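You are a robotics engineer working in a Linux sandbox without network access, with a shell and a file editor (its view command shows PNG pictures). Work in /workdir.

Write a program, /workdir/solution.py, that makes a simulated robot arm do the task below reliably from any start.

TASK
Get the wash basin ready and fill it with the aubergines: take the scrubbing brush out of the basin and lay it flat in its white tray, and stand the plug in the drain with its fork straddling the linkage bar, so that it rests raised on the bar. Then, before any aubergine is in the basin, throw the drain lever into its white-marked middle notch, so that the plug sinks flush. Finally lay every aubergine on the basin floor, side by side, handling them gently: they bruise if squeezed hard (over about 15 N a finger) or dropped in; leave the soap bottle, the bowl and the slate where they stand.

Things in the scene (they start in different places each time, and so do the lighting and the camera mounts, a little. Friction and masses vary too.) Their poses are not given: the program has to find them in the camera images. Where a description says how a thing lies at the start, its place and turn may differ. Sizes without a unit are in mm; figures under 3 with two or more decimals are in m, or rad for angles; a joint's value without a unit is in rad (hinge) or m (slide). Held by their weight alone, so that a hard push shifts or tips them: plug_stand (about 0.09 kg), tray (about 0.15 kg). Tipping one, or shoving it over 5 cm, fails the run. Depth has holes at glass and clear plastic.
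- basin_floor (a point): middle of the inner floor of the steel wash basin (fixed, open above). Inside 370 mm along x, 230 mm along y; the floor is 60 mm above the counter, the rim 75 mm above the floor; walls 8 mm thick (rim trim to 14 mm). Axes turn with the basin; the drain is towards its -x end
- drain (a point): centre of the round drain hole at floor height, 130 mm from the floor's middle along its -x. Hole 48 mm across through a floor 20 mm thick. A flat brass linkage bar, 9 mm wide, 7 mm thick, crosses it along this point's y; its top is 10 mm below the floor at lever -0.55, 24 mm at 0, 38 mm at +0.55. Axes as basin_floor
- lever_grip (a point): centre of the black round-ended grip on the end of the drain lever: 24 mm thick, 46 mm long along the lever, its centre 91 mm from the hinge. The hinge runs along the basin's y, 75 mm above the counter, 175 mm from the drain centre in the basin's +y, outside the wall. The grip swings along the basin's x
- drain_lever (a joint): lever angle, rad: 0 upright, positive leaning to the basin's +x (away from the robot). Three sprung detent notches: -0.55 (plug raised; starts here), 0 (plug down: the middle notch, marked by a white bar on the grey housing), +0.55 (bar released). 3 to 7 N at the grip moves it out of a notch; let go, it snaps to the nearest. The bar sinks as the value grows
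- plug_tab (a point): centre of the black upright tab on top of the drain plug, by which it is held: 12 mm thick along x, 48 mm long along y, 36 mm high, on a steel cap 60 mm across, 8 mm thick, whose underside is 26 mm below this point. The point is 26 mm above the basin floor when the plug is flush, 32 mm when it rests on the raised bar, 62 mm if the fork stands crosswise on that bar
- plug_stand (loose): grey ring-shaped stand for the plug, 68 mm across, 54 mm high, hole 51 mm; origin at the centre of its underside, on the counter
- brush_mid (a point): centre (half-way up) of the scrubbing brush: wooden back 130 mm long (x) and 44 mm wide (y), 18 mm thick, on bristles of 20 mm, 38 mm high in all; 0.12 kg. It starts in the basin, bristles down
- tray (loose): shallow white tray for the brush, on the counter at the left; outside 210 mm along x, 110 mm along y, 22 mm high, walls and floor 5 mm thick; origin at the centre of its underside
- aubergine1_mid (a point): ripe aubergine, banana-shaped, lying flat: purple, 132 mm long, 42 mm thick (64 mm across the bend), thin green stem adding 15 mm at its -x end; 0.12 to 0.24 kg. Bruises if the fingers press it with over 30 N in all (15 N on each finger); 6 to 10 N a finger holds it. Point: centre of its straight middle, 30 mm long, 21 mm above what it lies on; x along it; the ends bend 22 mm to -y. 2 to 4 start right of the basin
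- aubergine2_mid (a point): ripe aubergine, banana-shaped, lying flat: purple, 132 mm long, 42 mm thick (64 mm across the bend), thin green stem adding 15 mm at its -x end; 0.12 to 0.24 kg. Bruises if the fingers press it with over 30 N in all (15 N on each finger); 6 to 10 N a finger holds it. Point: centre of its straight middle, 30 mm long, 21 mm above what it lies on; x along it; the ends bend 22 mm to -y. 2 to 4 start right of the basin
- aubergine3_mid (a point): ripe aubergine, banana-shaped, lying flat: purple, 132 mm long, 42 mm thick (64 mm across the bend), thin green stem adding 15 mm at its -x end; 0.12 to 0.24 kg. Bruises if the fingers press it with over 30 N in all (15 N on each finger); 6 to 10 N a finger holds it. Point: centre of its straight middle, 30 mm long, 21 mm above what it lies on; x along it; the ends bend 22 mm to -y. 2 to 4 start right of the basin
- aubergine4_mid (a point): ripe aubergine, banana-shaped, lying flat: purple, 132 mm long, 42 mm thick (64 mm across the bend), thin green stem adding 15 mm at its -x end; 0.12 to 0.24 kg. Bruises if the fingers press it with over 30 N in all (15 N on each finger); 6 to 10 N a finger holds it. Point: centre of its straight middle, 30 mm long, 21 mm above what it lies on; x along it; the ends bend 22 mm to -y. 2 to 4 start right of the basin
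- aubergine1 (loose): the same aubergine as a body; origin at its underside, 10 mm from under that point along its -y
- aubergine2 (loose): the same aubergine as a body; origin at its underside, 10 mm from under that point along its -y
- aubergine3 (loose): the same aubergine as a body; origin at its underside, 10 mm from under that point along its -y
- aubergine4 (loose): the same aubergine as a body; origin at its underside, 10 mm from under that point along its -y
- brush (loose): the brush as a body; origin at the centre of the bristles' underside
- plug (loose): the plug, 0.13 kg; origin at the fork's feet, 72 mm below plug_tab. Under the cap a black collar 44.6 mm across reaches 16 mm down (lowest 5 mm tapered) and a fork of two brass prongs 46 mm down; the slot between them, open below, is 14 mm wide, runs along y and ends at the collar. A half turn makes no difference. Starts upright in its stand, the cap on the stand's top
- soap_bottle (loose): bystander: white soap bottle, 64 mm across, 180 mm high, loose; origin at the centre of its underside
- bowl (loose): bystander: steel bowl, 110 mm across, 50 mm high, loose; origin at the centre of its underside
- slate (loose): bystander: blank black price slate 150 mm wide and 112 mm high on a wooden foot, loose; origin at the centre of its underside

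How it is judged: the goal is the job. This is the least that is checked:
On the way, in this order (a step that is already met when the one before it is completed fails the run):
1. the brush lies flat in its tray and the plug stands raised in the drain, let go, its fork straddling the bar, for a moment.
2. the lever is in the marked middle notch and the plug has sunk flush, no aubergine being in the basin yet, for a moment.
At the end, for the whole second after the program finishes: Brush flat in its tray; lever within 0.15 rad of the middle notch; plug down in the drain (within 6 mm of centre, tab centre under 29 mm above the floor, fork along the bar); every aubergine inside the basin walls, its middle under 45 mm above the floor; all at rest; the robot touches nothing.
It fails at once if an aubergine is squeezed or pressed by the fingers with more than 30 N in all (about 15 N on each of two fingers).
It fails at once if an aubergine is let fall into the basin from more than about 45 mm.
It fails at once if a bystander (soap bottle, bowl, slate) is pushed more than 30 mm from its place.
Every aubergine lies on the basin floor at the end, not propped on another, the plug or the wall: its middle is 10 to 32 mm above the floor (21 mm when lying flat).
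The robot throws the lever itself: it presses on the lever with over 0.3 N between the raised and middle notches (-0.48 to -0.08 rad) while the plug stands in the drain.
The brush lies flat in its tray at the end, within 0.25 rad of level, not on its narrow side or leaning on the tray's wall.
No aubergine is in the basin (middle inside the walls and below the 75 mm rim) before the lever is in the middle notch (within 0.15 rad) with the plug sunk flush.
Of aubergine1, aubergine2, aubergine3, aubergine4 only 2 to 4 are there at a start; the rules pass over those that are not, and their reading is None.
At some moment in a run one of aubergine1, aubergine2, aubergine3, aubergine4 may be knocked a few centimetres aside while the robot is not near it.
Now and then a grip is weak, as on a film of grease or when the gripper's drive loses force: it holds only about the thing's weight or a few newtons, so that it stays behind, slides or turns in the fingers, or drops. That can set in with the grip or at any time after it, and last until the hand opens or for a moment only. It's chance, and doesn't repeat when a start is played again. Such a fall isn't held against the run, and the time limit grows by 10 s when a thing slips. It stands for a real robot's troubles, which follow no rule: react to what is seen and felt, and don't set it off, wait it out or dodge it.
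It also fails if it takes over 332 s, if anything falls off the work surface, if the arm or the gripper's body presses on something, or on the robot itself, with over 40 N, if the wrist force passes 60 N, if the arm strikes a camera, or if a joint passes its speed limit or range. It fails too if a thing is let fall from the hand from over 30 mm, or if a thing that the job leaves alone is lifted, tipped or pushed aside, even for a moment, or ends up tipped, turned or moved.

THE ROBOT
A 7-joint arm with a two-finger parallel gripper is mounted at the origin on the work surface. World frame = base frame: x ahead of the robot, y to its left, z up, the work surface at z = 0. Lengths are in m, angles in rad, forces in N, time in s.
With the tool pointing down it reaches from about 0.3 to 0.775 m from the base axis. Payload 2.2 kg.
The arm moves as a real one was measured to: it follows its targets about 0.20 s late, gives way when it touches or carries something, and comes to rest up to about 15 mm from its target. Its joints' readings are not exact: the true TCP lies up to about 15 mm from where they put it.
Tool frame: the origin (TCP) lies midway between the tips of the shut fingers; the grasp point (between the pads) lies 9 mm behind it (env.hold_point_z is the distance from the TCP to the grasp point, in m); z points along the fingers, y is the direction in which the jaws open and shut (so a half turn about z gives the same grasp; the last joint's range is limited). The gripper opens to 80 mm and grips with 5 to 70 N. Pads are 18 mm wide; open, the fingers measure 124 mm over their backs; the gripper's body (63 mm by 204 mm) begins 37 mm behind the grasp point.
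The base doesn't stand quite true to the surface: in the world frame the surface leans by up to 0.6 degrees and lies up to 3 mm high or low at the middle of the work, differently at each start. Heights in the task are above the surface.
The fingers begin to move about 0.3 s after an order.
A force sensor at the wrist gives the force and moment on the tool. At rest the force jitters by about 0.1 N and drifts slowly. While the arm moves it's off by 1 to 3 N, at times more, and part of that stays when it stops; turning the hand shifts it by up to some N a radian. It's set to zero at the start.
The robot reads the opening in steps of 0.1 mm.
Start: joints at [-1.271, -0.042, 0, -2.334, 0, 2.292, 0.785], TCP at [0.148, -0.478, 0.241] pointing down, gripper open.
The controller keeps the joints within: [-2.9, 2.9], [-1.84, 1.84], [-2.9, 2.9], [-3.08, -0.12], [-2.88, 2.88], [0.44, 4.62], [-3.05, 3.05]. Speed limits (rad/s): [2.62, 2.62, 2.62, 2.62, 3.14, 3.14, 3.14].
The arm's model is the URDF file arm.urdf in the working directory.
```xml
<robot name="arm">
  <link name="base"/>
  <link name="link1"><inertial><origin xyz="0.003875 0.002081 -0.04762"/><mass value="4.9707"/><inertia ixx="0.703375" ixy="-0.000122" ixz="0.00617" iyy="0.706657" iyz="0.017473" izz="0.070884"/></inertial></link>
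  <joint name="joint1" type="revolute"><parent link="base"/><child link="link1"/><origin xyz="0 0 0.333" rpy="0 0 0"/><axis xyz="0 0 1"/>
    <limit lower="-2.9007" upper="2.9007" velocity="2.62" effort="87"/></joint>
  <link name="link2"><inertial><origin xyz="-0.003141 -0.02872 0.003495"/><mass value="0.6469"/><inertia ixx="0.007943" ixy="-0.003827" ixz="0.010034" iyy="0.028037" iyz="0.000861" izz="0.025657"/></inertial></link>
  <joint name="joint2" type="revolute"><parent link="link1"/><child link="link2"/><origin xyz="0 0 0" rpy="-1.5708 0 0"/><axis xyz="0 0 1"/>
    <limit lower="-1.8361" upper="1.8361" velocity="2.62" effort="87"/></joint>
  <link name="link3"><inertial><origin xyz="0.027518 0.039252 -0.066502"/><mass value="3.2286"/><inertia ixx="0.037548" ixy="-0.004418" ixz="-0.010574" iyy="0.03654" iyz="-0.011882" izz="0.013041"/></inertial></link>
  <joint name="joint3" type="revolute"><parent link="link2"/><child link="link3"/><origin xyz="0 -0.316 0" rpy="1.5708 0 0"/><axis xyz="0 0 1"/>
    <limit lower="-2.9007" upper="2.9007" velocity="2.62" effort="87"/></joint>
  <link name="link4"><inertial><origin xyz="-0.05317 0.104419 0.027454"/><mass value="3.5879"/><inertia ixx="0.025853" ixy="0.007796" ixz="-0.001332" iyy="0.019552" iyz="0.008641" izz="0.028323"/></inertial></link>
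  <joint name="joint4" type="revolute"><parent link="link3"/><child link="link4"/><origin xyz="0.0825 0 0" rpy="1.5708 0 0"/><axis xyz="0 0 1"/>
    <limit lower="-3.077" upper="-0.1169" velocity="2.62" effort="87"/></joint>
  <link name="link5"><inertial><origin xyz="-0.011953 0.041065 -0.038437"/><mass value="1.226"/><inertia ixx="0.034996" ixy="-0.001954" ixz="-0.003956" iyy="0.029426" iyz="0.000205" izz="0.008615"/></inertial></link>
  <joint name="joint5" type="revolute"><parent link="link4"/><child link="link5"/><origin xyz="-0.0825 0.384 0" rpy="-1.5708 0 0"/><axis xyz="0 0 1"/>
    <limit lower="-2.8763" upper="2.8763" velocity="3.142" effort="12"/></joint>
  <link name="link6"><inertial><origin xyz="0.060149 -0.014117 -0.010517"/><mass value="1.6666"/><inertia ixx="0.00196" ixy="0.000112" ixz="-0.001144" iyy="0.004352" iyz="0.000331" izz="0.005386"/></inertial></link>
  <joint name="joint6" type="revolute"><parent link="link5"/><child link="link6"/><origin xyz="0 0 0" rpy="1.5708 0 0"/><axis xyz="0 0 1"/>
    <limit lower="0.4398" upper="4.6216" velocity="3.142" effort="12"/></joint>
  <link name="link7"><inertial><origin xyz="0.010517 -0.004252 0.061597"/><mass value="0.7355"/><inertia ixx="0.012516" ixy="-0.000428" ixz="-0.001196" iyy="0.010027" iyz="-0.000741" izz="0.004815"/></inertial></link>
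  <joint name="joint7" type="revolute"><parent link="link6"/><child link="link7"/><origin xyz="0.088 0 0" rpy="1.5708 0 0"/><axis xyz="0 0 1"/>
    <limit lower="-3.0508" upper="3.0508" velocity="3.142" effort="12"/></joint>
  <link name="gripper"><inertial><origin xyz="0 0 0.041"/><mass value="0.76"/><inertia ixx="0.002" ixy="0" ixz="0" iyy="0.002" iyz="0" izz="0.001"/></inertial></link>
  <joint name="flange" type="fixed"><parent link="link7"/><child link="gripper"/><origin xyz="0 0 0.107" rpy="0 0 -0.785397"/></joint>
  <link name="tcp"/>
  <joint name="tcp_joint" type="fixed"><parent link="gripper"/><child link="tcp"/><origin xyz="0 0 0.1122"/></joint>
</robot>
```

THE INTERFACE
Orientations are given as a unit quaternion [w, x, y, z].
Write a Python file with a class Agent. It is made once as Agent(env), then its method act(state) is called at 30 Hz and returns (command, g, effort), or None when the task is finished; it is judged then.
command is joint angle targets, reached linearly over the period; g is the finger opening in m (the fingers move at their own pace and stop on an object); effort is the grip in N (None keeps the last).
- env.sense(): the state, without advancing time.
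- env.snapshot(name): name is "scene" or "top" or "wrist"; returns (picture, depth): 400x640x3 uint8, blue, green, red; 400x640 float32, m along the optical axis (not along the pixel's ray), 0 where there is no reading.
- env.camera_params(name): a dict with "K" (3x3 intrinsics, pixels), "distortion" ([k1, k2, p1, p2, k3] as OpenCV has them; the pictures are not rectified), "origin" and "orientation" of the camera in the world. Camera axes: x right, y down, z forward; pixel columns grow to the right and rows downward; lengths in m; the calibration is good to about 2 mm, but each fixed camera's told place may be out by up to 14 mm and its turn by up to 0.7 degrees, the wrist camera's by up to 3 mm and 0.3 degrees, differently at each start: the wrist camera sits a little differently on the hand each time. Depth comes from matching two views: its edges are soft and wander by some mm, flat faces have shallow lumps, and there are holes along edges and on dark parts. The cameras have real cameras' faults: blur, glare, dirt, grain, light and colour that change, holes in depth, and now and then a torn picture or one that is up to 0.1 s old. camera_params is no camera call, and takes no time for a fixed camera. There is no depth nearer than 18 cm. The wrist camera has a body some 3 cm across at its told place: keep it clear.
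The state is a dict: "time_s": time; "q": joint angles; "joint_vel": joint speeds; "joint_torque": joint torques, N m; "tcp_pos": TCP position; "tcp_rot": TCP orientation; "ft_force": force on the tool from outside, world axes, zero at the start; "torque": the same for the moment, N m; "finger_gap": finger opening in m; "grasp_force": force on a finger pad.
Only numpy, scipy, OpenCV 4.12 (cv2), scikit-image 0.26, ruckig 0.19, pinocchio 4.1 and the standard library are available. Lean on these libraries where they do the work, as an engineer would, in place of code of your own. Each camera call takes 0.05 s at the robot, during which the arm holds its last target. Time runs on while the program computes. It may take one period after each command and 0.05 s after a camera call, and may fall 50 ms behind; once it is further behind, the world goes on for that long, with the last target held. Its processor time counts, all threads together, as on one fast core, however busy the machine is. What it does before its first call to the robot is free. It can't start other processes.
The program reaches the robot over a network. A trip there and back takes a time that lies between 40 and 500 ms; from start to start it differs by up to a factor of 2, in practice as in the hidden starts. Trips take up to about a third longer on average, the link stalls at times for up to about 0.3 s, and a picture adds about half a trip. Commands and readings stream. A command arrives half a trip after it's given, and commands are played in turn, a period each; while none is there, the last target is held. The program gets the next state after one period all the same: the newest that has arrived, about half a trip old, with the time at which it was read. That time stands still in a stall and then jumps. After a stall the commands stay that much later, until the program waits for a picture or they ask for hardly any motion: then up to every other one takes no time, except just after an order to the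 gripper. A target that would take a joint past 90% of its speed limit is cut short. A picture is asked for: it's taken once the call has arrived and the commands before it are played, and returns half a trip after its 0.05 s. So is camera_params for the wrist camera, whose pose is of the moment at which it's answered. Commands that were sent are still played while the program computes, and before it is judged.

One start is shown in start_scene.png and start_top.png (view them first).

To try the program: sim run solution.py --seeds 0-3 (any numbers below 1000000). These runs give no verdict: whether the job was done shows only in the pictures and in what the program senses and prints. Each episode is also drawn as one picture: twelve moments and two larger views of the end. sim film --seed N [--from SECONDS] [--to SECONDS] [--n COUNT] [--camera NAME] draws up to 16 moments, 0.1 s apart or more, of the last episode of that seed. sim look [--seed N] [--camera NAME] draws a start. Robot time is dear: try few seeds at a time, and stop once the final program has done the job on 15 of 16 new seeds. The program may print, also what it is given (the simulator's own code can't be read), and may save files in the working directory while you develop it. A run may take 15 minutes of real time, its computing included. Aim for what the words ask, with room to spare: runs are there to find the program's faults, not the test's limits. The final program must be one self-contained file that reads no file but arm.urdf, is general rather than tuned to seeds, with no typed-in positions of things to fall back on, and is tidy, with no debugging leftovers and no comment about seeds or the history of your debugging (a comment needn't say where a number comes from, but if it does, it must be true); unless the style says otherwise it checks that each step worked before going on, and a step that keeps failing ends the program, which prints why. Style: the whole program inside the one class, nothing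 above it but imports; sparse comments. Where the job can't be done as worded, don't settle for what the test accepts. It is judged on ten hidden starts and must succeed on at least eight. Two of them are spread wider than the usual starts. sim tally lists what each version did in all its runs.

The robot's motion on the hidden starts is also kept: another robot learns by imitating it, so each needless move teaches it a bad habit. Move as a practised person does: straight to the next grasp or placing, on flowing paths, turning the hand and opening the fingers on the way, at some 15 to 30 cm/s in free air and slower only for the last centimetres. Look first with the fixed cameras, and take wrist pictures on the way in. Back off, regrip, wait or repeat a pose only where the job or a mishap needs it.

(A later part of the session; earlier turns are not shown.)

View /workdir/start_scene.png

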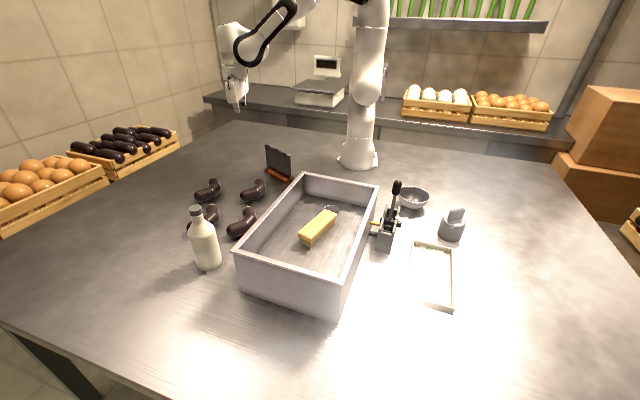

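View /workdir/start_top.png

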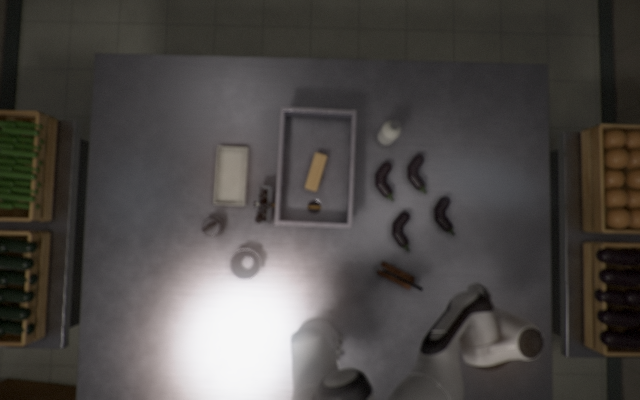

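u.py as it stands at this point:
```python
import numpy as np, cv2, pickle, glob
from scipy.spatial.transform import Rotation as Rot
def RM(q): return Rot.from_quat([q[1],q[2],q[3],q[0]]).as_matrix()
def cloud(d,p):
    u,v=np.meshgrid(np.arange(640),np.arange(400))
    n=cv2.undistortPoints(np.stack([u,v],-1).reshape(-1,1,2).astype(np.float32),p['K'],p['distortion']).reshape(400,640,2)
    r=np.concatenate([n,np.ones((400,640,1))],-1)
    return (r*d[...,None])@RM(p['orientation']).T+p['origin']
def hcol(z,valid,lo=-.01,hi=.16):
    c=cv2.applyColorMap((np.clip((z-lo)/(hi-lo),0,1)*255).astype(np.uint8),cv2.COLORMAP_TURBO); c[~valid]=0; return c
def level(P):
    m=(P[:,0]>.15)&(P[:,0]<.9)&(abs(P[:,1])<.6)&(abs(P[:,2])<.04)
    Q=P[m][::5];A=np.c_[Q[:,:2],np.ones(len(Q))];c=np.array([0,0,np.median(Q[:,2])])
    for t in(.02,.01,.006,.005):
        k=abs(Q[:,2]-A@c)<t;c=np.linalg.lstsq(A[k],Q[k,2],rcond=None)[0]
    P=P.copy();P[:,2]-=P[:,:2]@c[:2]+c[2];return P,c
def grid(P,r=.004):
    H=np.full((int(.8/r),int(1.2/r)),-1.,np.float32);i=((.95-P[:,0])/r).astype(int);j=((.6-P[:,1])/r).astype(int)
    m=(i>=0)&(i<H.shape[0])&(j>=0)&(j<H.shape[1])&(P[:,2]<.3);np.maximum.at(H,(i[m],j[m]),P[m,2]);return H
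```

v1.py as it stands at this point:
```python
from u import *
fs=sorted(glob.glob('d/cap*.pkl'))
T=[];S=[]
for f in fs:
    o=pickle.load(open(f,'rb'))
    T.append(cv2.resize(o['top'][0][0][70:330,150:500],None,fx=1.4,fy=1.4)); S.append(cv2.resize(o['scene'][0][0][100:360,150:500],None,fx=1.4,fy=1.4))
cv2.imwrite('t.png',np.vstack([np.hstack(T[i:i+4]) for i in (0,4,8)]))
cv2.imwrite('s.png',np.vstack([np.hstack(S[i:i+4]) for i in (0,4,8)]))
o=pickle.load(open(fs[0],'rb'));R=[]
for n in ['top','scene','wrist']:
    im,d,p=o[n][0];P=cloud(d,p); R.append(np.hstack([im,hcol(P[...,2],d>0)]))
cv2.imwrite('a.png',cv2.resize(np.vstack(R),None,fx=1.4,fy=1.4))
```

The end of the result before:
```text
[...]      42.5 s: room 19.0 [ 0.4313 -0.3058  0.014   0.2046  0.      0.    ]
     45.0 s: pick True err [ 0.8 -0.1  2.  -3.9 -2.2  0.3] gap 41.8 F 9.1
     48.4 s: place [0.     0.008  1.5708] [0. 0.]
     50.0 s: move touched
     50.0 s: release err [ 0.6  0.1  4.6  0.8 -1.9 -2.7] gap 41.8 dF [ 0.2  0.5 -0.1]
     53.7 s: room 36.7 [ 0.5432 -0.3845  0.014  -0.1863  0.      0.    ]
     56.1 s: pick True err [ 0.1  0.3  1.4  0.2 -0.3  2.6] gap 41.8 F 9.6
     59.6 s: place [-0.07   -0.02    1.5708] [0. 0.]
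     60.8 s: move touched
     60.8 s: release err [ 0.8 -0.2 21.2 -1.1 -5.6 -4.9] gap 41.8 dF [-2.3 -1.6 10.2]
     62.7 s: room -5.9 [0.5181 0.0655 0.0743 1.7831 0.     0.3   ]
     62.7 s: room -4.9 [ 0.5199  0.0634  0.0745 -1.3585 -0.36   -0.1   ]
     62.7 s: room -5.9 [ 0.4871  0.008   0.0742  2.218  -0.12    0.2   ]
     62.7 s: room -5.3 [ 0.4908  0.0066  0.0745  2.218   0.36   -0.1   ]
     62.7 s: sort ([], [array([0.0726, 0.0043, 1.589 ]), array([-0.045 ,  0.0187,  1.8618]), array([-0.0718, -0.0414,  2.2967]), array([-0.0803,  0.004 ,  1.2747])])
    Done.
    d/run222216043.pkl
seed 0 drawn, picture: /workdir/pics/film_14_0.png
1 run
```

View /workdir/pics/film_14_0.png

```bash
cd /workdir; cat > vw.py <<'E'
from u import *
import sys,os
f=sys.argv[1] if len(sys.argv)>1 and sys.argv[1]!='-' else max(glob.glob('d/run*.pkl'),key=os.path.getmtime)
log,pics,views=pickle.load(open(f,'rb'));wp=pickle.load(open(sorted(glob.glob('d/cap*.pkl'))[0],'rb'))['wrist'][0][2]
T=[]
if len(sys.argv)>2: views=[views[int(i)] for i in sys.argv[2].split(',')]
for v in views:
    p=pics[v['i']];q=Rot.from_matrix(v['cam'][:3,:3]).as_quat();P=cloud(p['d'],dict(wp,origin=v['cam'][:3,3],orientation=np.roll(q,1)))
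    I=np.hstack([p['im'],hcol(P[...,2],p['d']>0)]);cv2.putText(I,f"{p['st']['time_s']:.1f}",(5,30),0,1,(0,0,255),2);T.append(cv2.resize(I,None,fx=.5,fy=.5,interpolation=cv2.INTER_AREA))
while len(T)%3:T.append(T[0]*0)
cv2.imwrite('a.png',np.vstack([np.hstack(T[i:i+3]) for i in range(0,len(T),3)]))
E
cat > lg.py <<'E'
from u import *
import sys,os
f=sys.argv[1] if sys.argv[1]!='-' else max(glob.glob('d/run*.pkl'),key=os.path.getmtime)
log,pics,views=pickle.load(open(f,'rb'));a,b,k=float(sys.argv[2]),float(sys.argv[3]),int(sys.argv[4])
np.set_printoptions(precision=1,suppress=True,linewidth=200)
for l in log[::k]:
    s=l['st']
    if a<=s['time_s']<=b:print(f"{s['time_s']:.2f}",l['ref'][:3]*1e3,l['meas'][:3]*1e3,((l['meas']-l['ref'])[3:]*1e3).round(),'trim',l['trim'][:3]*1e3,'F',s['ft_force'],f"{s['finger_gap']*1e3:.1f} {s['grasp_force']:.0f} v{abs(s['joint_vel']).max():.2f}")
E
python3 vw.py; python3 lg.py - 8.5 10.3 2;echo; python3 lg.py - 17.3 21.4 2; echo; python3 lg.py - 37 40 2
```

View /workdir/a.png

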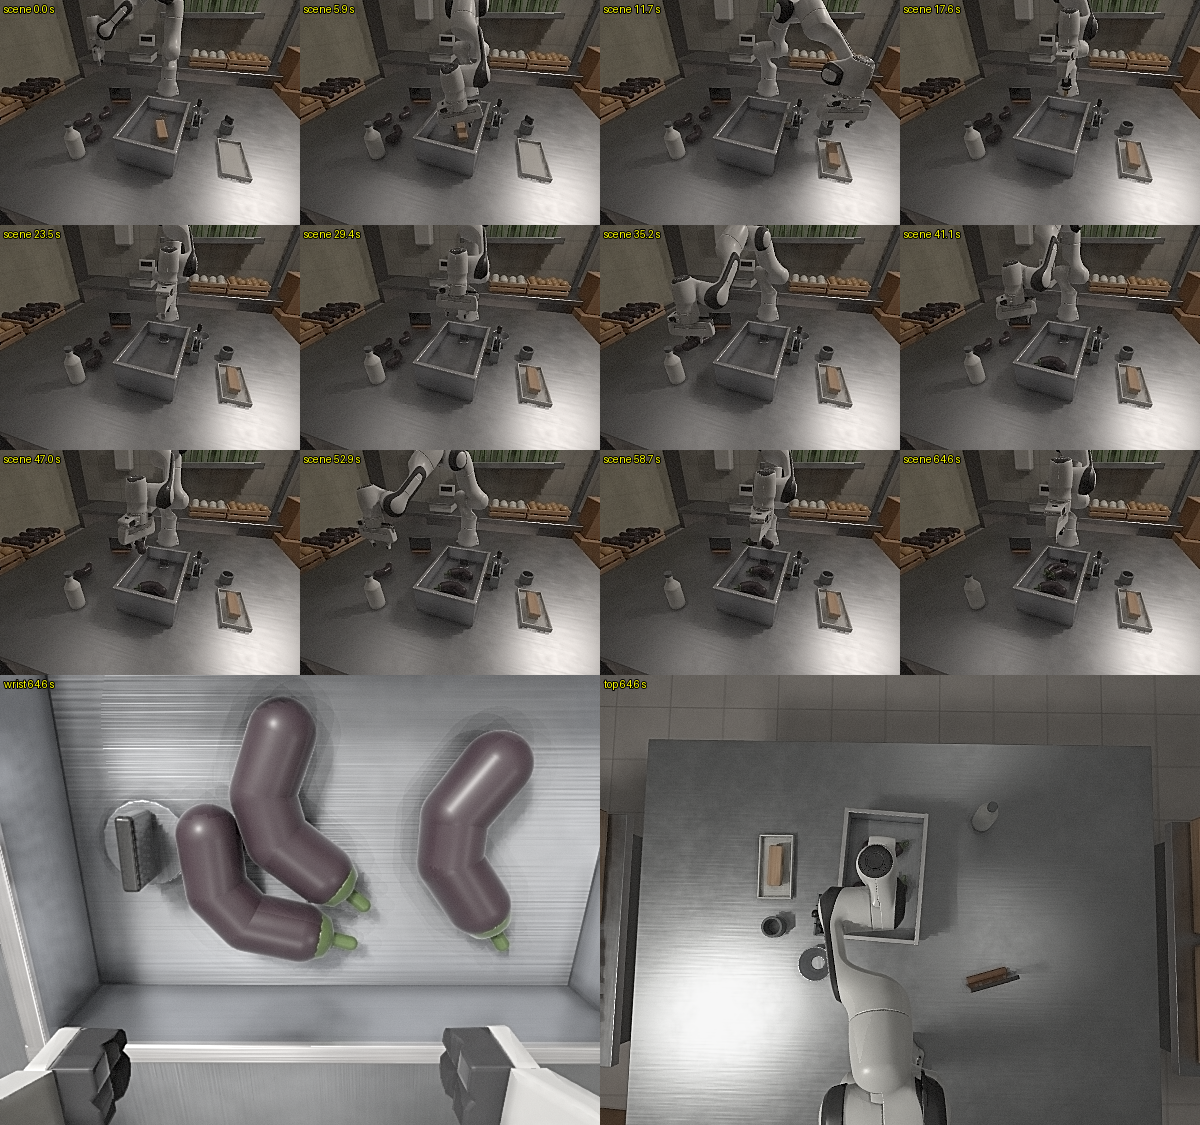

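```text
8.54 [595.3 277.2 173.4] [591.  235.2 189.1] [51.  4. 40.] trim [1.3 1.8 3.2] F [-2.5 -1.2 -0.8] 45.2 29 v0.90
8.61 [595.9 293.7 166.4] [591.5 251.9 185.1] [50.  5. 39.] trim [1.5 1.8 3.1] F [-2.8 -2.4 -1.6] 45.2 29 v0.87
8.68 [596.5 310.2 159.1] [592.  268.3 179.5] [49.  6. 37.] trim [1.6 1.7 3. ] F [-2.3 -2.  -1.4] 45.2 29 v0.84
8.72 [597.1 326.6 151.8] [592.4 280.4 174.4] [53.  6. 39.] trim [1.8 1.7 2.9] F [-1.6 -1.1 -0. ] 45.2 29 v0.81
8.80 [597.7 343.1 144.5] [593.  298.5 166. ] [50.  7. 36.] trim [1.9 1.6 2.8] F [-2.  -1.  -1.5] 45.2 29 v0.79
8.88 [598.3 358.7 137.1] [594.  316.8 157.4] [47.  5. 34.] trim [2.1 1.6 2.7] F [-2.9 -1.4 -2.3] 45.2 29 v0.76
8.93 [598.7 372.4 129.1] [594.8 331.1 150.8] [46.  4. 34.] trim [2.2 1.6 2.7] F [-4.3 -1.2 -0.8] 45.2 29 v0.75
9.01 [599.1 383.3 120.5] [595.6 349.4 142.4] [37.  3. 29.] trim [2.3 1.6 2.7] F [-2.3 -0.9 -0.3] 45.2 29 v0.71
9.07 [599.4 391.1 111.1] [596.2 362.8 135.9] [30.  3. 25.] trim [2.4 1.5 2.6] F [-3.2 -1.  -0.8] 45.2 29 v0.67
9.14 [599.6 396.  100.9] [596.9 377.7 126.9] [18.  3. 18.] trim [2.6 1.5 2.6] F [-2.   0.2 -0.2] 45.2 29 v0.59
9.21 [599.7 398.1  90.1] [597.5 387.7 118. ] [ 9.  3. 11.] trim [2.7 1.4 2.5] F [-3.4 -0.8 -1.7] 45.2 29 v0.49
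9.28 [599.7 398.6  78.9] [598.2 394.3 108.3] [1. 3. 6.] trim [2.8 1.3 2.4] F [-2.3  0.3 -0.4] 45.2 29 v0.43
9.33 [599.7 398.6  67.9] [598.5 397.4  99. ] [-4.  4.  1.] trim [2.9 1.2 2.4] F [-2.   0.1 -1.4] 45.2 29 v0.38
9.41 [599.7 398.6  57.8] [598.9 398.4  86.4] [-6.  6. -2.] trim [3.  1.2 2.4] F [-3.  -0.5 -0. ] 45.2 29 v0.33
9.45 [599.7 398.6  49.2] [599.2 398.1  79.2] [-7.  6. -3.] trim [3.  1.3 2.4] F [-2.3 -0.6 -0.7] 45.2 29 v0.31
9.53 [599.7 398.6  42.1] [599.5 397.2  65.1] [-8.  6. -4.] trim [3.  1.3 2.4] F [-2.  -1.2 -2.1] 45.2 29 v0.29
9.61 [599.7 398.6  36.7] [599.5 397.1  53.9] [-8.  6. -3.] trim [3.1 1.5 2.4] F [-1.4 -1.5 -1. ] 45.2 29 v0.25
9.68 [599.7 398.6  32.8] [599.5 397.2  46.2] [-8.  6. -3.] trim [3.1 1.6 2.4] F [-2.3 -1.7 -1.5] 45.2 29 v0.19
9.74 [599.7 398.6  30.1] [599.8 397.5  40.9] [-8.  5. -2.] trim [3.1 1.8 2.4] F [-2.8 -1.  -1.7] 45.2 29 v0.14
9.81 [599.7 398.6  28.1] [600.2 397.9  37.1] [-8.  4. -1.] trim [3.  1.9 2.4] F [-2.6 -1.2 -1.4] 45.2 29 v0.11
9.88 [599.7 398.6  26.7] [600.8 398.3  35.3] [-8.  2.  0.] trim [2.9 1.9 2.4] F [-2.6 -1.1  0.4] 45.2 29 v0.05
9.94 [599.7 398.6  25.7] [601.5 398.8  35.2] [-8.  0.  2.] trim [2.8 1.9 2.4] F [-3.5 -1.7  3.3] 45.2 29 v0.03
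10.01 [599.7 398.6  25.2] [601.8 399.1  35.2] [-8. -1.  3.] trim [2.7 1.9 2.4] F [-3.4 -1.8  3.1] 45.2 29 v0.02
10.07 [599.7 398.6  25. ] [601.9 399.2  35.2] [-7. -2.  3.] trim [2.7 1.9 2.4] F [-3.7 -1.8  3.8] 45.2 29 v0.01
10.12 [599.7 398.6  25. ] [602.  399.3  35.2] [-7. -2.  3.] trim [2.7 1.9 2.4] F [-3.3 -1.6  3.5] 45.2 29 v0.01
10.21 [599.7 398.6  25. ] [602.  399.3  35.1] [-7. -2.  3.] trim [2.7 1.9 2.4] F [-3.2 -2.   3.9] 45.2 29 v0.00
10.28 [599.7 398.6  25. ] [602.  399.3  35.1] [-7. -2.  3.] trim [2.7 1.9 2.4] F [-3.2 -2.1  4.1] 45.2 29 v0.00

17.32 [431.3  64.  271.1] [426.5 107.  277.3] [-106.   -5.   12.] trim [-0.6  2.   2.8] F [-2.6 -3.8 -1.6] 11.8 45 v1.07
17.39 [431.7  59.5 270.4] [427.7  91.2 274.9] [-79.  -6.  11.] trim [-0.5  2.   2.9] F [-1.7 -4.8 -1.7] 11.8 45 v0.95
17.46 [431.8  57.7 270.1] [428.6  78.2 272.9] [-51.  -7.  10.] trim [-0.3  2.1  2.9] F [-1.8 -4.9 -2.3] 11.8 45 v0.76
17.52 [431.8  57.4 270. ] [429.3  69.7 271.6] [-30.  -7.   8.] trim [-0.2  2.1  3. ] F [-1.5 -4.2 -2.6] 11.8 45 v0.57
17.59 [431.8  57.4 270. ] [430.   62.7 270.5] [-11.  -8.   7.] trim [-0.2  2.1  3. ] F [-1.8 -4.6 -2. ] 11.8 45 v0.34
17.66 [431.8  57.4 270. ] [430.4  59.8 270.2] [-3. -8.  6.] trim [-0.2  2.1  3. ] F [-2.  -4.3 -1.6] 11.8 45 v0.14
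17.72 [431.8  57.4 270. ] [430.6  59.1 270.3] [-0. -7.  4.] trim [-0.2  2.1  3. ] F [-2.2 -3.8 -1.6] 11.8 45 v0.10
17.79 [431.8  57.4 270. ] [430.7  59.3 270.6] [ 1. -4.  3.] trim [-0.2  2.1  3. ] F [-2.  -3.7 -1.4] 11.8 45 v0.11
17.86 [431.8  57.4 270. ] [430.7  59.4 270.8] [ 1. -2.  2.] trim [-0.2  2.1  3. ] F [-1.7 -3.4 -1.6] 11.8 45 v0.11
17.93 [431.8  57.4 270. ] [430.8  59.1 271. ] [ 1. -0.  1.] trim [-0.2  2.1  3. ] F [-1.9 -3.5 -1.3] 11.8 45 v0.10
17.99 [431.8  57.4 270. ] [430.8  58.8 271.1] [1. 2. 0.] trim [-0.2  2.1  3. ] F [-1.8 -3.6 -1.2] 11.8 45 v0.10
18.05 [431.8  57.4 270. ] [430.9  58.4 271.2] [ 1.  3. -0.] trim [-0.2  2.1  3. ] F [-1.7 -3.9 -1.1] 11.8 45 v0.10
18.12 [431.8  57.4 270. ] [430.9  58.1 271.3] [ 1.  5. -1.] trim [-0.2  2.1  3. ] F [-1.7 -3.7 -1.3] 11.8 45 v0.10
18.19 [431.8  57.4 270. ] [431.   57.9 271.4] [ 1.  6. -1.] trim [-0.2  2.1  3. ] F [-1.8 -4.  -1.2] 11.8 45 v0.10
18.53 [432.8  53.3 264.9] [431.9  53.7 267. ] [ 1.  6. -1.] trim [-0.   2.   2.8] F [-1.6 -3.9 -1.2] 11.8 45 v0.04
18.61 [432.8  53.4 263.3] [431.9  53.7 267. ] [ 1.  6. -1.] trim [0.1 2.  2.6] F [-1.9 -4.1 -1.2] 11.8 45 v0.02
18.68 [432.9  53.5 259.7] [431.9  53.6 266.9] [ 1.  5. -1.] trim [0.2 1.9 2.3] F [-1.7 -3.8 -0.8] 11.8 45 v0.02
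18.74 [433.   53.7 254. ] [432.1  53.6 265.8] [1. 3. 0.] trim [0.3 1.9 2.2] F [-1.8 -4.2 -0.3] 11.8 45 v0.08
18.80 [433.1  54.  246.3] [432.2  53.7 263.4] [1. 1. 1.] trim [0.4 1.9 2.2] F [-1.7 -3.5 -0.5] 11.8 45 v0.15
18.87 [433.2  54.3 236.7] [432.2  53.8 258.6] [ 1. -1.  3.] trim [0.4 1.8 2.2] F [-1.8 -3.4 -0.9] 11.8 45 v0.24
18.94 [433.4  54.7 226.1] [432.1  54.1 250.9] [ 0. -2.  4.] trim [0.5 1.8 2.2] F [-1.3 -3.8 -0.5] 11.8 45 v0.33
19.01 [433.5  55.  215.7] [432.   54.3 242.1] [ 0. -3.  5.] trim [0.6 1.8 2.2] F [-2.  -4.6 -1.4] 11.8 45 v0.40
19.07 [433.6  55.2 205.9] [431.9  54.6 233.3] [ 0. -2.  6.] trim [0.7 1.8 2.2] F [-2.7 -4.2 -1.3] 11.8 45 v0.46
19.14 [433.7  55.3 196.7] [431.9  55.  221.4] [ 0. -1.  6.] trim [0.9 1.8 2.2] F [-2.3 -4.5 -1.3] 11.8 45 v0.48
19.21 [433.8  55.4 188.1] [432.1  55.3 211.2] [1. 0. 5.] trim [1.  1.7 2.2] F [-2.1 -3.8 -1. ] 11.8 45 v0.46
19.27 [433.8  55.4 179.9] [432.3  55.5 201.8] [1. 1. 4.] trim [1.1 1.7 2.2] F [-2.5 -4.  -1.6] 11.8 45 v0.43
19.34 [433.8  55.4 171.9] [432.6  55.6 193.1] [1. 1. 2.] trim [1.2 1.7 2.2] F [-1.9 -4.2 -2.6] 11.8 45 v0.40
19.40 [433.8  55.4 164.2] [432.7  55.6 185.9] [1. 1. 2.] trim [1.3 1.7 2.2] F [-1.8 -4.4 -2.3] 11.8 45 v0.38
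19.48 [433.8  55.4 157.2] [432.9  55.5 177. ] [1. 1. 1.] trim [1.4 1.7 2.2] F [-2.1 -4.2 -1.7] 11.8 45 v0.36
19.54 [433.8  55.4 151.2] [433.1  55.5 169.3] [1. 1. 0.] trim [1.5 1.7 2.3] F [-1.7 -4.3 -1. ] 11.8 45 v0.35
19.61 [433.8  55.4 146.1] [433.2  55.5 161.9] [1. 0. 0.] trim [1.6 1.7 2.3] F [-1.4 -3.4 -2.2] 11.8 45 v0.33
19.67 [433.8  55.4 142. ] [433.3  55.5 155.9] [ 1.  0. -0.] trim [1.6 1.7 2.3] F [-2.  -3.5 -2.2] 11.8 45 v0.29
19.73 [433.8  55.4 138.7] [433.4  55.5 150.7] [ 1. -0. -0.] trim [1.7 1.6 2.3] F [-2.1 -3.9 -1.6] 11.8 45 v0.25
19.81 [433.8  55.4 136. ] [433.7  55.6 144.5] [ 1. -0. -1.] trim [1.7 1.6 2.3] F [-1.5 -4.1 -1.9] 11.8 45 v0.19
19.88 [433.8  55.4 133.3] [434.   55.6 140.8] [ 1. -0. -1.] trim [1.7 1.6 2.3] F [-2.3 -4.4 -1.9] 11.8 45 v0.15
19.93 [433.8  55.4 130.6] [434.2  55.6 138.1] [ 1. -1. -1.] trim [1.6 1.6 2.3] F [-1.8 -3.9 -1.6] 11.8 45 v0.12
20.01 [433.8  55.4 128. ] [434.4  55.6 135.2] [ 0. -1. -1.] trim [1.5 1.5 2.3] F [-1.8 -3.8 -1.5] 11.8 45 v0.11
20.07 [433.8  55.4 125.3] [434.5  55.6 133.1] [ 0. -0. -1.] trim [1.5 1.5 2.2] F [-1.4 -4.  -1.7] 11.8 45 v0.11
20.14 [433.8  55.4 122.6] [434.7  55.6 130.2] [ 0. -0. -1.] trim [1.3 1.5 2.2] F [-1.7 -4.5 -1.2] 11.8 45 v0.11
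20.21 [433.8  55.4 120. ] [434.7  55.6 127.5] [ 0. -0. -1.] trim [1.2 1.5 2.2] F [-2.  -3.9 -1.1] 11.8 45 v0.12
20.27 [433.8  55.4 117.3] [434.8  55.6 124.9] [ 0. -0. -1.] trim [1.1 1.4 2.2] F [-1.5 -4.5 -1.4] 11.8 45 v0.12
20.34 [433.8  55.4 114.6] [434.7  55.6 122.2] [-0. -0. -0.] trim [1.  1.4 2.2] F [-1.5 -4.3 -1.3] 11.8 45 v0.11
20.41 [433.8  55.4 112. ] [434.7  55.6 119.5] [-0. -0. -0.] trim [0.8 1.4 2.2] F [-1.8 -3.6 -1.1] 11.8 45 v0.11
20.48 [433.8  55.4 109.3] [434.6  55.6 116.8] [-0. -0. -0.] trim [0.7 1.4 2.2] F [-1.7 -4.  -1.1] 11.8 45 v0.12
20.54 [433.8  55.4 106.6] [434.6  55.6 114.2] [ 0. -0.  0.] trim [0.6 1.3 2.2] F [-1.6 -4.  -0.9] 11.8 45 v0.11
20.61 [433.8  55.4 104. ] [434.6  55.6 111.5] [ 0. -0.  0.] trim [0.5 1.3 2.2] F [-1.3 -3.8 -1.4] 11.8 45 v0.12
20.68 [433.8  55.4 101.3] [434.5  55.6 108.9] [ 0. -0.  0.] trim [0.4 1.3 2.2] F [-1.3 -3.9 -1.6] 11.8 45 v0.12
20.74 [433.8  55.4  98.8] [434.5  55.6 106.2] [-0. -0.  0.] trim [0.3 1.3 2.2] F [-2.2 -4.  -1.7] 11.8 45 v0.12
20.80 [433.8  55.4  96.7] [434.4  55.6 103.9] [-0. -0.  0.] trim [0.2 1.3 2.2] F [-1.8 -4.2 -1.1] 11.8 45 v0.12
20.88 [433.8  55.4  95.1] [434.3  55.5 100.9] [-0. -0.  0.] trim [0.2 1.2 2.2] F [-1.5 -4.3 -1.2] 11.8 45 v0.11
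20.93 [433.8  55.4  93.9] [434.3  55.6  99.1] [-0. -0.  0.] trim [0.1 1.2 2.2] F [-2.1 -4.1 -1.9] 11.8 45 v0.10
21.01 [433.8  55.4  93.3] [434.2  55.6  96.4] [-0. -0. -0.] trim [0.  1.2 2.2] F [-2.1 -3.8 -1.5] 11.8 45 v0.08
21.07 [433.8  55.4  93. ] [434.3  55.6  95.1] [-0. -0. -1.] trim [0.  1.2 2.2] F [-3.6 -4.4  7.9] 11.8 45 v0.06
21.14 [433.8  55.4  93. ] [434.5  55.8  95.2] [-0. -1. -2.] trim [0.  1.2 2.2] F [-2.9 -3.9  1.9] 11.8 45 v0.03
21.21 [433.8  55.4  93. ] [434.5  55.8  95.2] [-0. -1. -2.] trim [0.  1.2 2.2] F [-3. -4.  2.] 11.8 45 v0.03
21.27 [433.8  55.4  93. ] [434.5  55.8  95.2] [-0. -1. -2.] trim [0.  1.2 2.2] F [-2.8 -3.9  2.3] 11.8 45 v0.03
21.34 [433.8  55.4  93. ] [434.5  55.8  95.2] [-0. -1. -2.] trim [0.  1.2 2.2] F [-2.8 -4.1  2.4] 11.8 45 v0.03

37.34 [633.1  39.5 233.4] [631.7  37.1 231.2] [ 1. 13.  3.] trim [-1.3 -1.   4.3] F [-1.6 -4.  -1.6] 41.8 10 v0.06
37.41 [633.2  39.7 231.7] [631.7  37.1 231.1] [ 1. 14.  3.] trim [-1.1 -0.7  4.6] F [-1.4 -3.9 -1.7] 41.8 10 v0.03
37.47 [633.2  40.1 228.1] [631.7  37.2 231.1] [ 2. 14.  3.] trim [-0.9 -0.4  4.7] F [-1.7 -3.9 -1.8] 41.8 10 v0.03
37.53 [633.3  40.8 222.5] [631.7  37.6 231. ] [ 2. 12.  4.] trim [-0.7 -0.1  4.8] F [-1.7 -4.2 -1.7] 41.8 10 v0.04
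37.60 [633.4  41.7 214.8] [631.7  38.  230.4] [ 2. 11.  4.] trim [-0.6  0.2  4.8] F [-1.9 -4.1 -1.4] 41.8 10 v0.06
37.67 [633.6  42.8 205.2] [631.8  38.8 227.1] [1. 9. 3.] trim [-0.4  0.3  4.9] F [-1.8 -4.5 -0.5] 41.8 10 v0.16
37.74 [633.8  43.9 194.4] [631.7  39.9 221.5] [1. 8. 3.] trim [-0.3  0.4  4.9] F [-1.8 -4.1 -0.5] 41.8 10 v0.23
37.81 [633.9  44.9 183.1] [631.7  41.  213.4] [3. 7. 3.] trim [-0.1  0.5  4.9] F [-2.1 -3.8 -0.8] 41.8 10 v0.28
37.88 [634.   45.6 171.8] [631.6  42.3 203.4] [5. 6. 3.] trim [0.  0.6 4.9] F [-1.8 -3.7 -0.8] 41.8 10 v0.33
37.93 [634.1  46.1 160.5] [631.6  43.3 193.6] [6. 5. 3.] trim [0.2 0.6 4.9] F [-2.3 -4.1 -0.9] 41.8 10 v0.35
38.01 [634.1  46.4 149.2] [631.7  44.4 180.6] [6. 4. 4.] trim [0.4 0.7 4.9] F [-1.8 -3.2 -1.3] 41.8 10 v0.35
38.07 [634.2  46.5 137.8] [631.8  45.1 170.7] [6. 3. 4.] trim [0.6 0.7 4.9] F [-1.7 -3.2 -1.6] 41.8 10 v0.34
38.14 [634.2  46.5 126.5] [632.   45.6 158. ] [6. 1. 3.] trim [0.7 0.8 4.9] F [-2.3 -3.3 -1.6] 41.8 10 v0.34
38.21 [634.2  46.5 115.4] [632.2  45.8 146.8] [5. 0. 3.] trim [0.9 0.8 4.9] F [-1.2 -4.2 -1.3] 41.8 10 v0.33
38.27 [634.2  46.5 105.2] [632.3  45.9 135.7] [ 5. -1.  3.] trim [1.  0.9 4.9] F [-2.  -3.2 -2.4] 41.8 10 v0.33
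38.34 [634.2  46.5  96.3] [632.4  46.  124.6] [ 4. -2.  3.] trim [1.2 0.9 4.9] F [-1.8 -4.4 -1.1] 41.8 10 v0.31
38.41 [634.2  46.5  89.1] [632.6  46.1 113.7] [ 4. -3.  2.] trim [1.3 0.9 4.9] F [-1.5 -4.7 -1.9] 41.8 10 v0.30
38.48 [634.2  46.5  83.4] [632.6  46.1 103.7] [ 3. -3.  2.] trim [1.5 1.  5. ] F [-1.7 -3.9 -2.1] 41.8 10 v0.27
38.54 [634.2  46.5  79.3] [632.5  46.2  95.2] [ 3. -3.  1.] trim [1.6 1.  5. ] F [-1.7 -4.2 -2.3] 41.8 10 v0.22
38.61 [634.2  46.5  76.4] [632.6  46.2  88.5] [ 3. -3.  1.] trim [1.8 1.  5. ] F [-2.3 -3.7 -2.7] 41.8 10 v0.18
38.67 [634.2  46.5  74.4] [632.9  46.3  83.5] [ 3. -3.  0.] trim [2. 1. 5.] F [-1.7 -3.6 -2.9] 41.8 10 v0.13
38.73 [634.2  46.5  72.8] [633.2  46.3  80.8] [ 4. -3. -0.] trim [2.1 1.1 5. ] F [-1.5 -3.6 -2.4] 41.8 10 v0.10
38.80 [634.2  46.5  71.8] [633.7  46.3  78.2] [ 4. -2. -1.] trim [2.2 1.1 5. ] F [-1.3 -3.9 -2. ] 41.8 10 v0.07
38.88 [634.2  46.5  71.2] [634.   46.3  76.4] [ 4. -1. -2.] trim [2.2 1.1 5. ] F [-1.8 -3.8 -1.8] 41.8 10 v0.05
38.94 [634.2  46.5  71. ] [634.2  46.2  75.4] [ 4. -1. -2.] trim [2.2 1.1 5. ] F [-2.6 -3.8  2.8] 41.8 10 v0.03
39.00 [634.2  46.5  71. ] [634.5  46.2  75.5] [ 5. -0. -3.] trim [2.2 1.1 5. ] F [-1.6 -3.9 -1.6] 41.8 10 v0.02
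39.08 [634.2  46.5  71. ] [634.5  46.2  75.4] [ 5.  1. -3.] trim [2.2 1.1 5. ] F [-1.5 -3.7 -1.3] 41.8 10 v0.02
39.14 [634.2  46.5  71. ] [634.5  46.2  75.4] [ 5.  1. -3.] trim [2.2 1.1 5. ] F [-1.7 -3.5  0. ] 41.8 10 v0.02
39.21 [634.2  46.5  71. ] [634.5  46.1  75.4] [ 5.  2. -3.] trim [2.2 1.1 5. ] F [-2.  -3.6  0.5] 41.8 10 v0.02
39.27 [634.2  46.5  71. ] [634.5  46.1  75.4] [ 5.  2. -3.] trim [2.2 1.1 5. ] F [-2.2 -3.5  0.9] 41.8 10 v0.02
39.33 [634.2  46.5  71. ] [634.4  46.1  75.4] [ 5.  2. -3.] trim [2.2 1.1 5. ] F [-2.3 -3.5  1.8] 41.8 10 v0.02
39.41 [634.2  46.5  71. ] [634.4  46.1  75.3] [ 4.  3. -3.] trim [2.2 1.1 5. ] F [-1.7 -3.8  0. ] 42.9 0 v0.02
39.48 [634.2  46.5  71.1] [634.4  45.9  75.3] [ 4.  3. -3.] trim [2.2 1.2 4.7] F [-1.7 -3.5  0.4] 47.5 0 v0.02
39.54 [634.2  46.5  72.3] [634.4  45.9  75.2] [ 3.  3. -3.] trim [2.1 1.2 4.1] F [-1.8 -4.   0.1] 49.3 0 v0.02
39.60 [634.2  46.5  75.7] [634.4  45.9  75.2] [ 3.  3. -3.] trim [2.1 1.3 3.7] F [-1.7 -3.5  0. ] 49.6 0 v0.02
39.67 [634.1  46.4  81.6] [634.4  45.9  75.2] [ 2.  3. -3.] trim [2.1 1.4 3.6] F [-2.  -3.7 -0.1] 49.7 0 v0.03
39.74 [633.5  45.4  90. ] [634.5  46.2  75.6] [ 4.  2. -3.] trim [2.  1.4 3.6] F [-1.7 -3.9 -0.6] 49.8 0 v0.03
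39.81 [631.9  42.6 100.3] [635.1  46.3  78. ] [13.  1. -5.] trim [2.  1.5 3.6] F [-2.4 -4.4 -1.3] 49.8 0 v0.10
39.87 [628.9  37.5 112. ] [635.5  46.3  82.6] [30.  0. -5.] trim [1.8 1.5 3.6] F [-1.5 -4.1 -1. ] 49.8 0 v0.18
39.93 [624.5  30.1 123.9] [635.8  45.4  90.6] [53. -0. -6.] trim [1.7 1.5 3.6] F [-1.  -3.3 -0.4] 49.8 0 v0.29
40.00 [618.7  20.3 134.8] [635.   42.4 101. ] [77.  0. -6.] trim [1.5 1.5 3.5] F [-1.2 -2.2 -0.9] 49.8 0 v0.40
```

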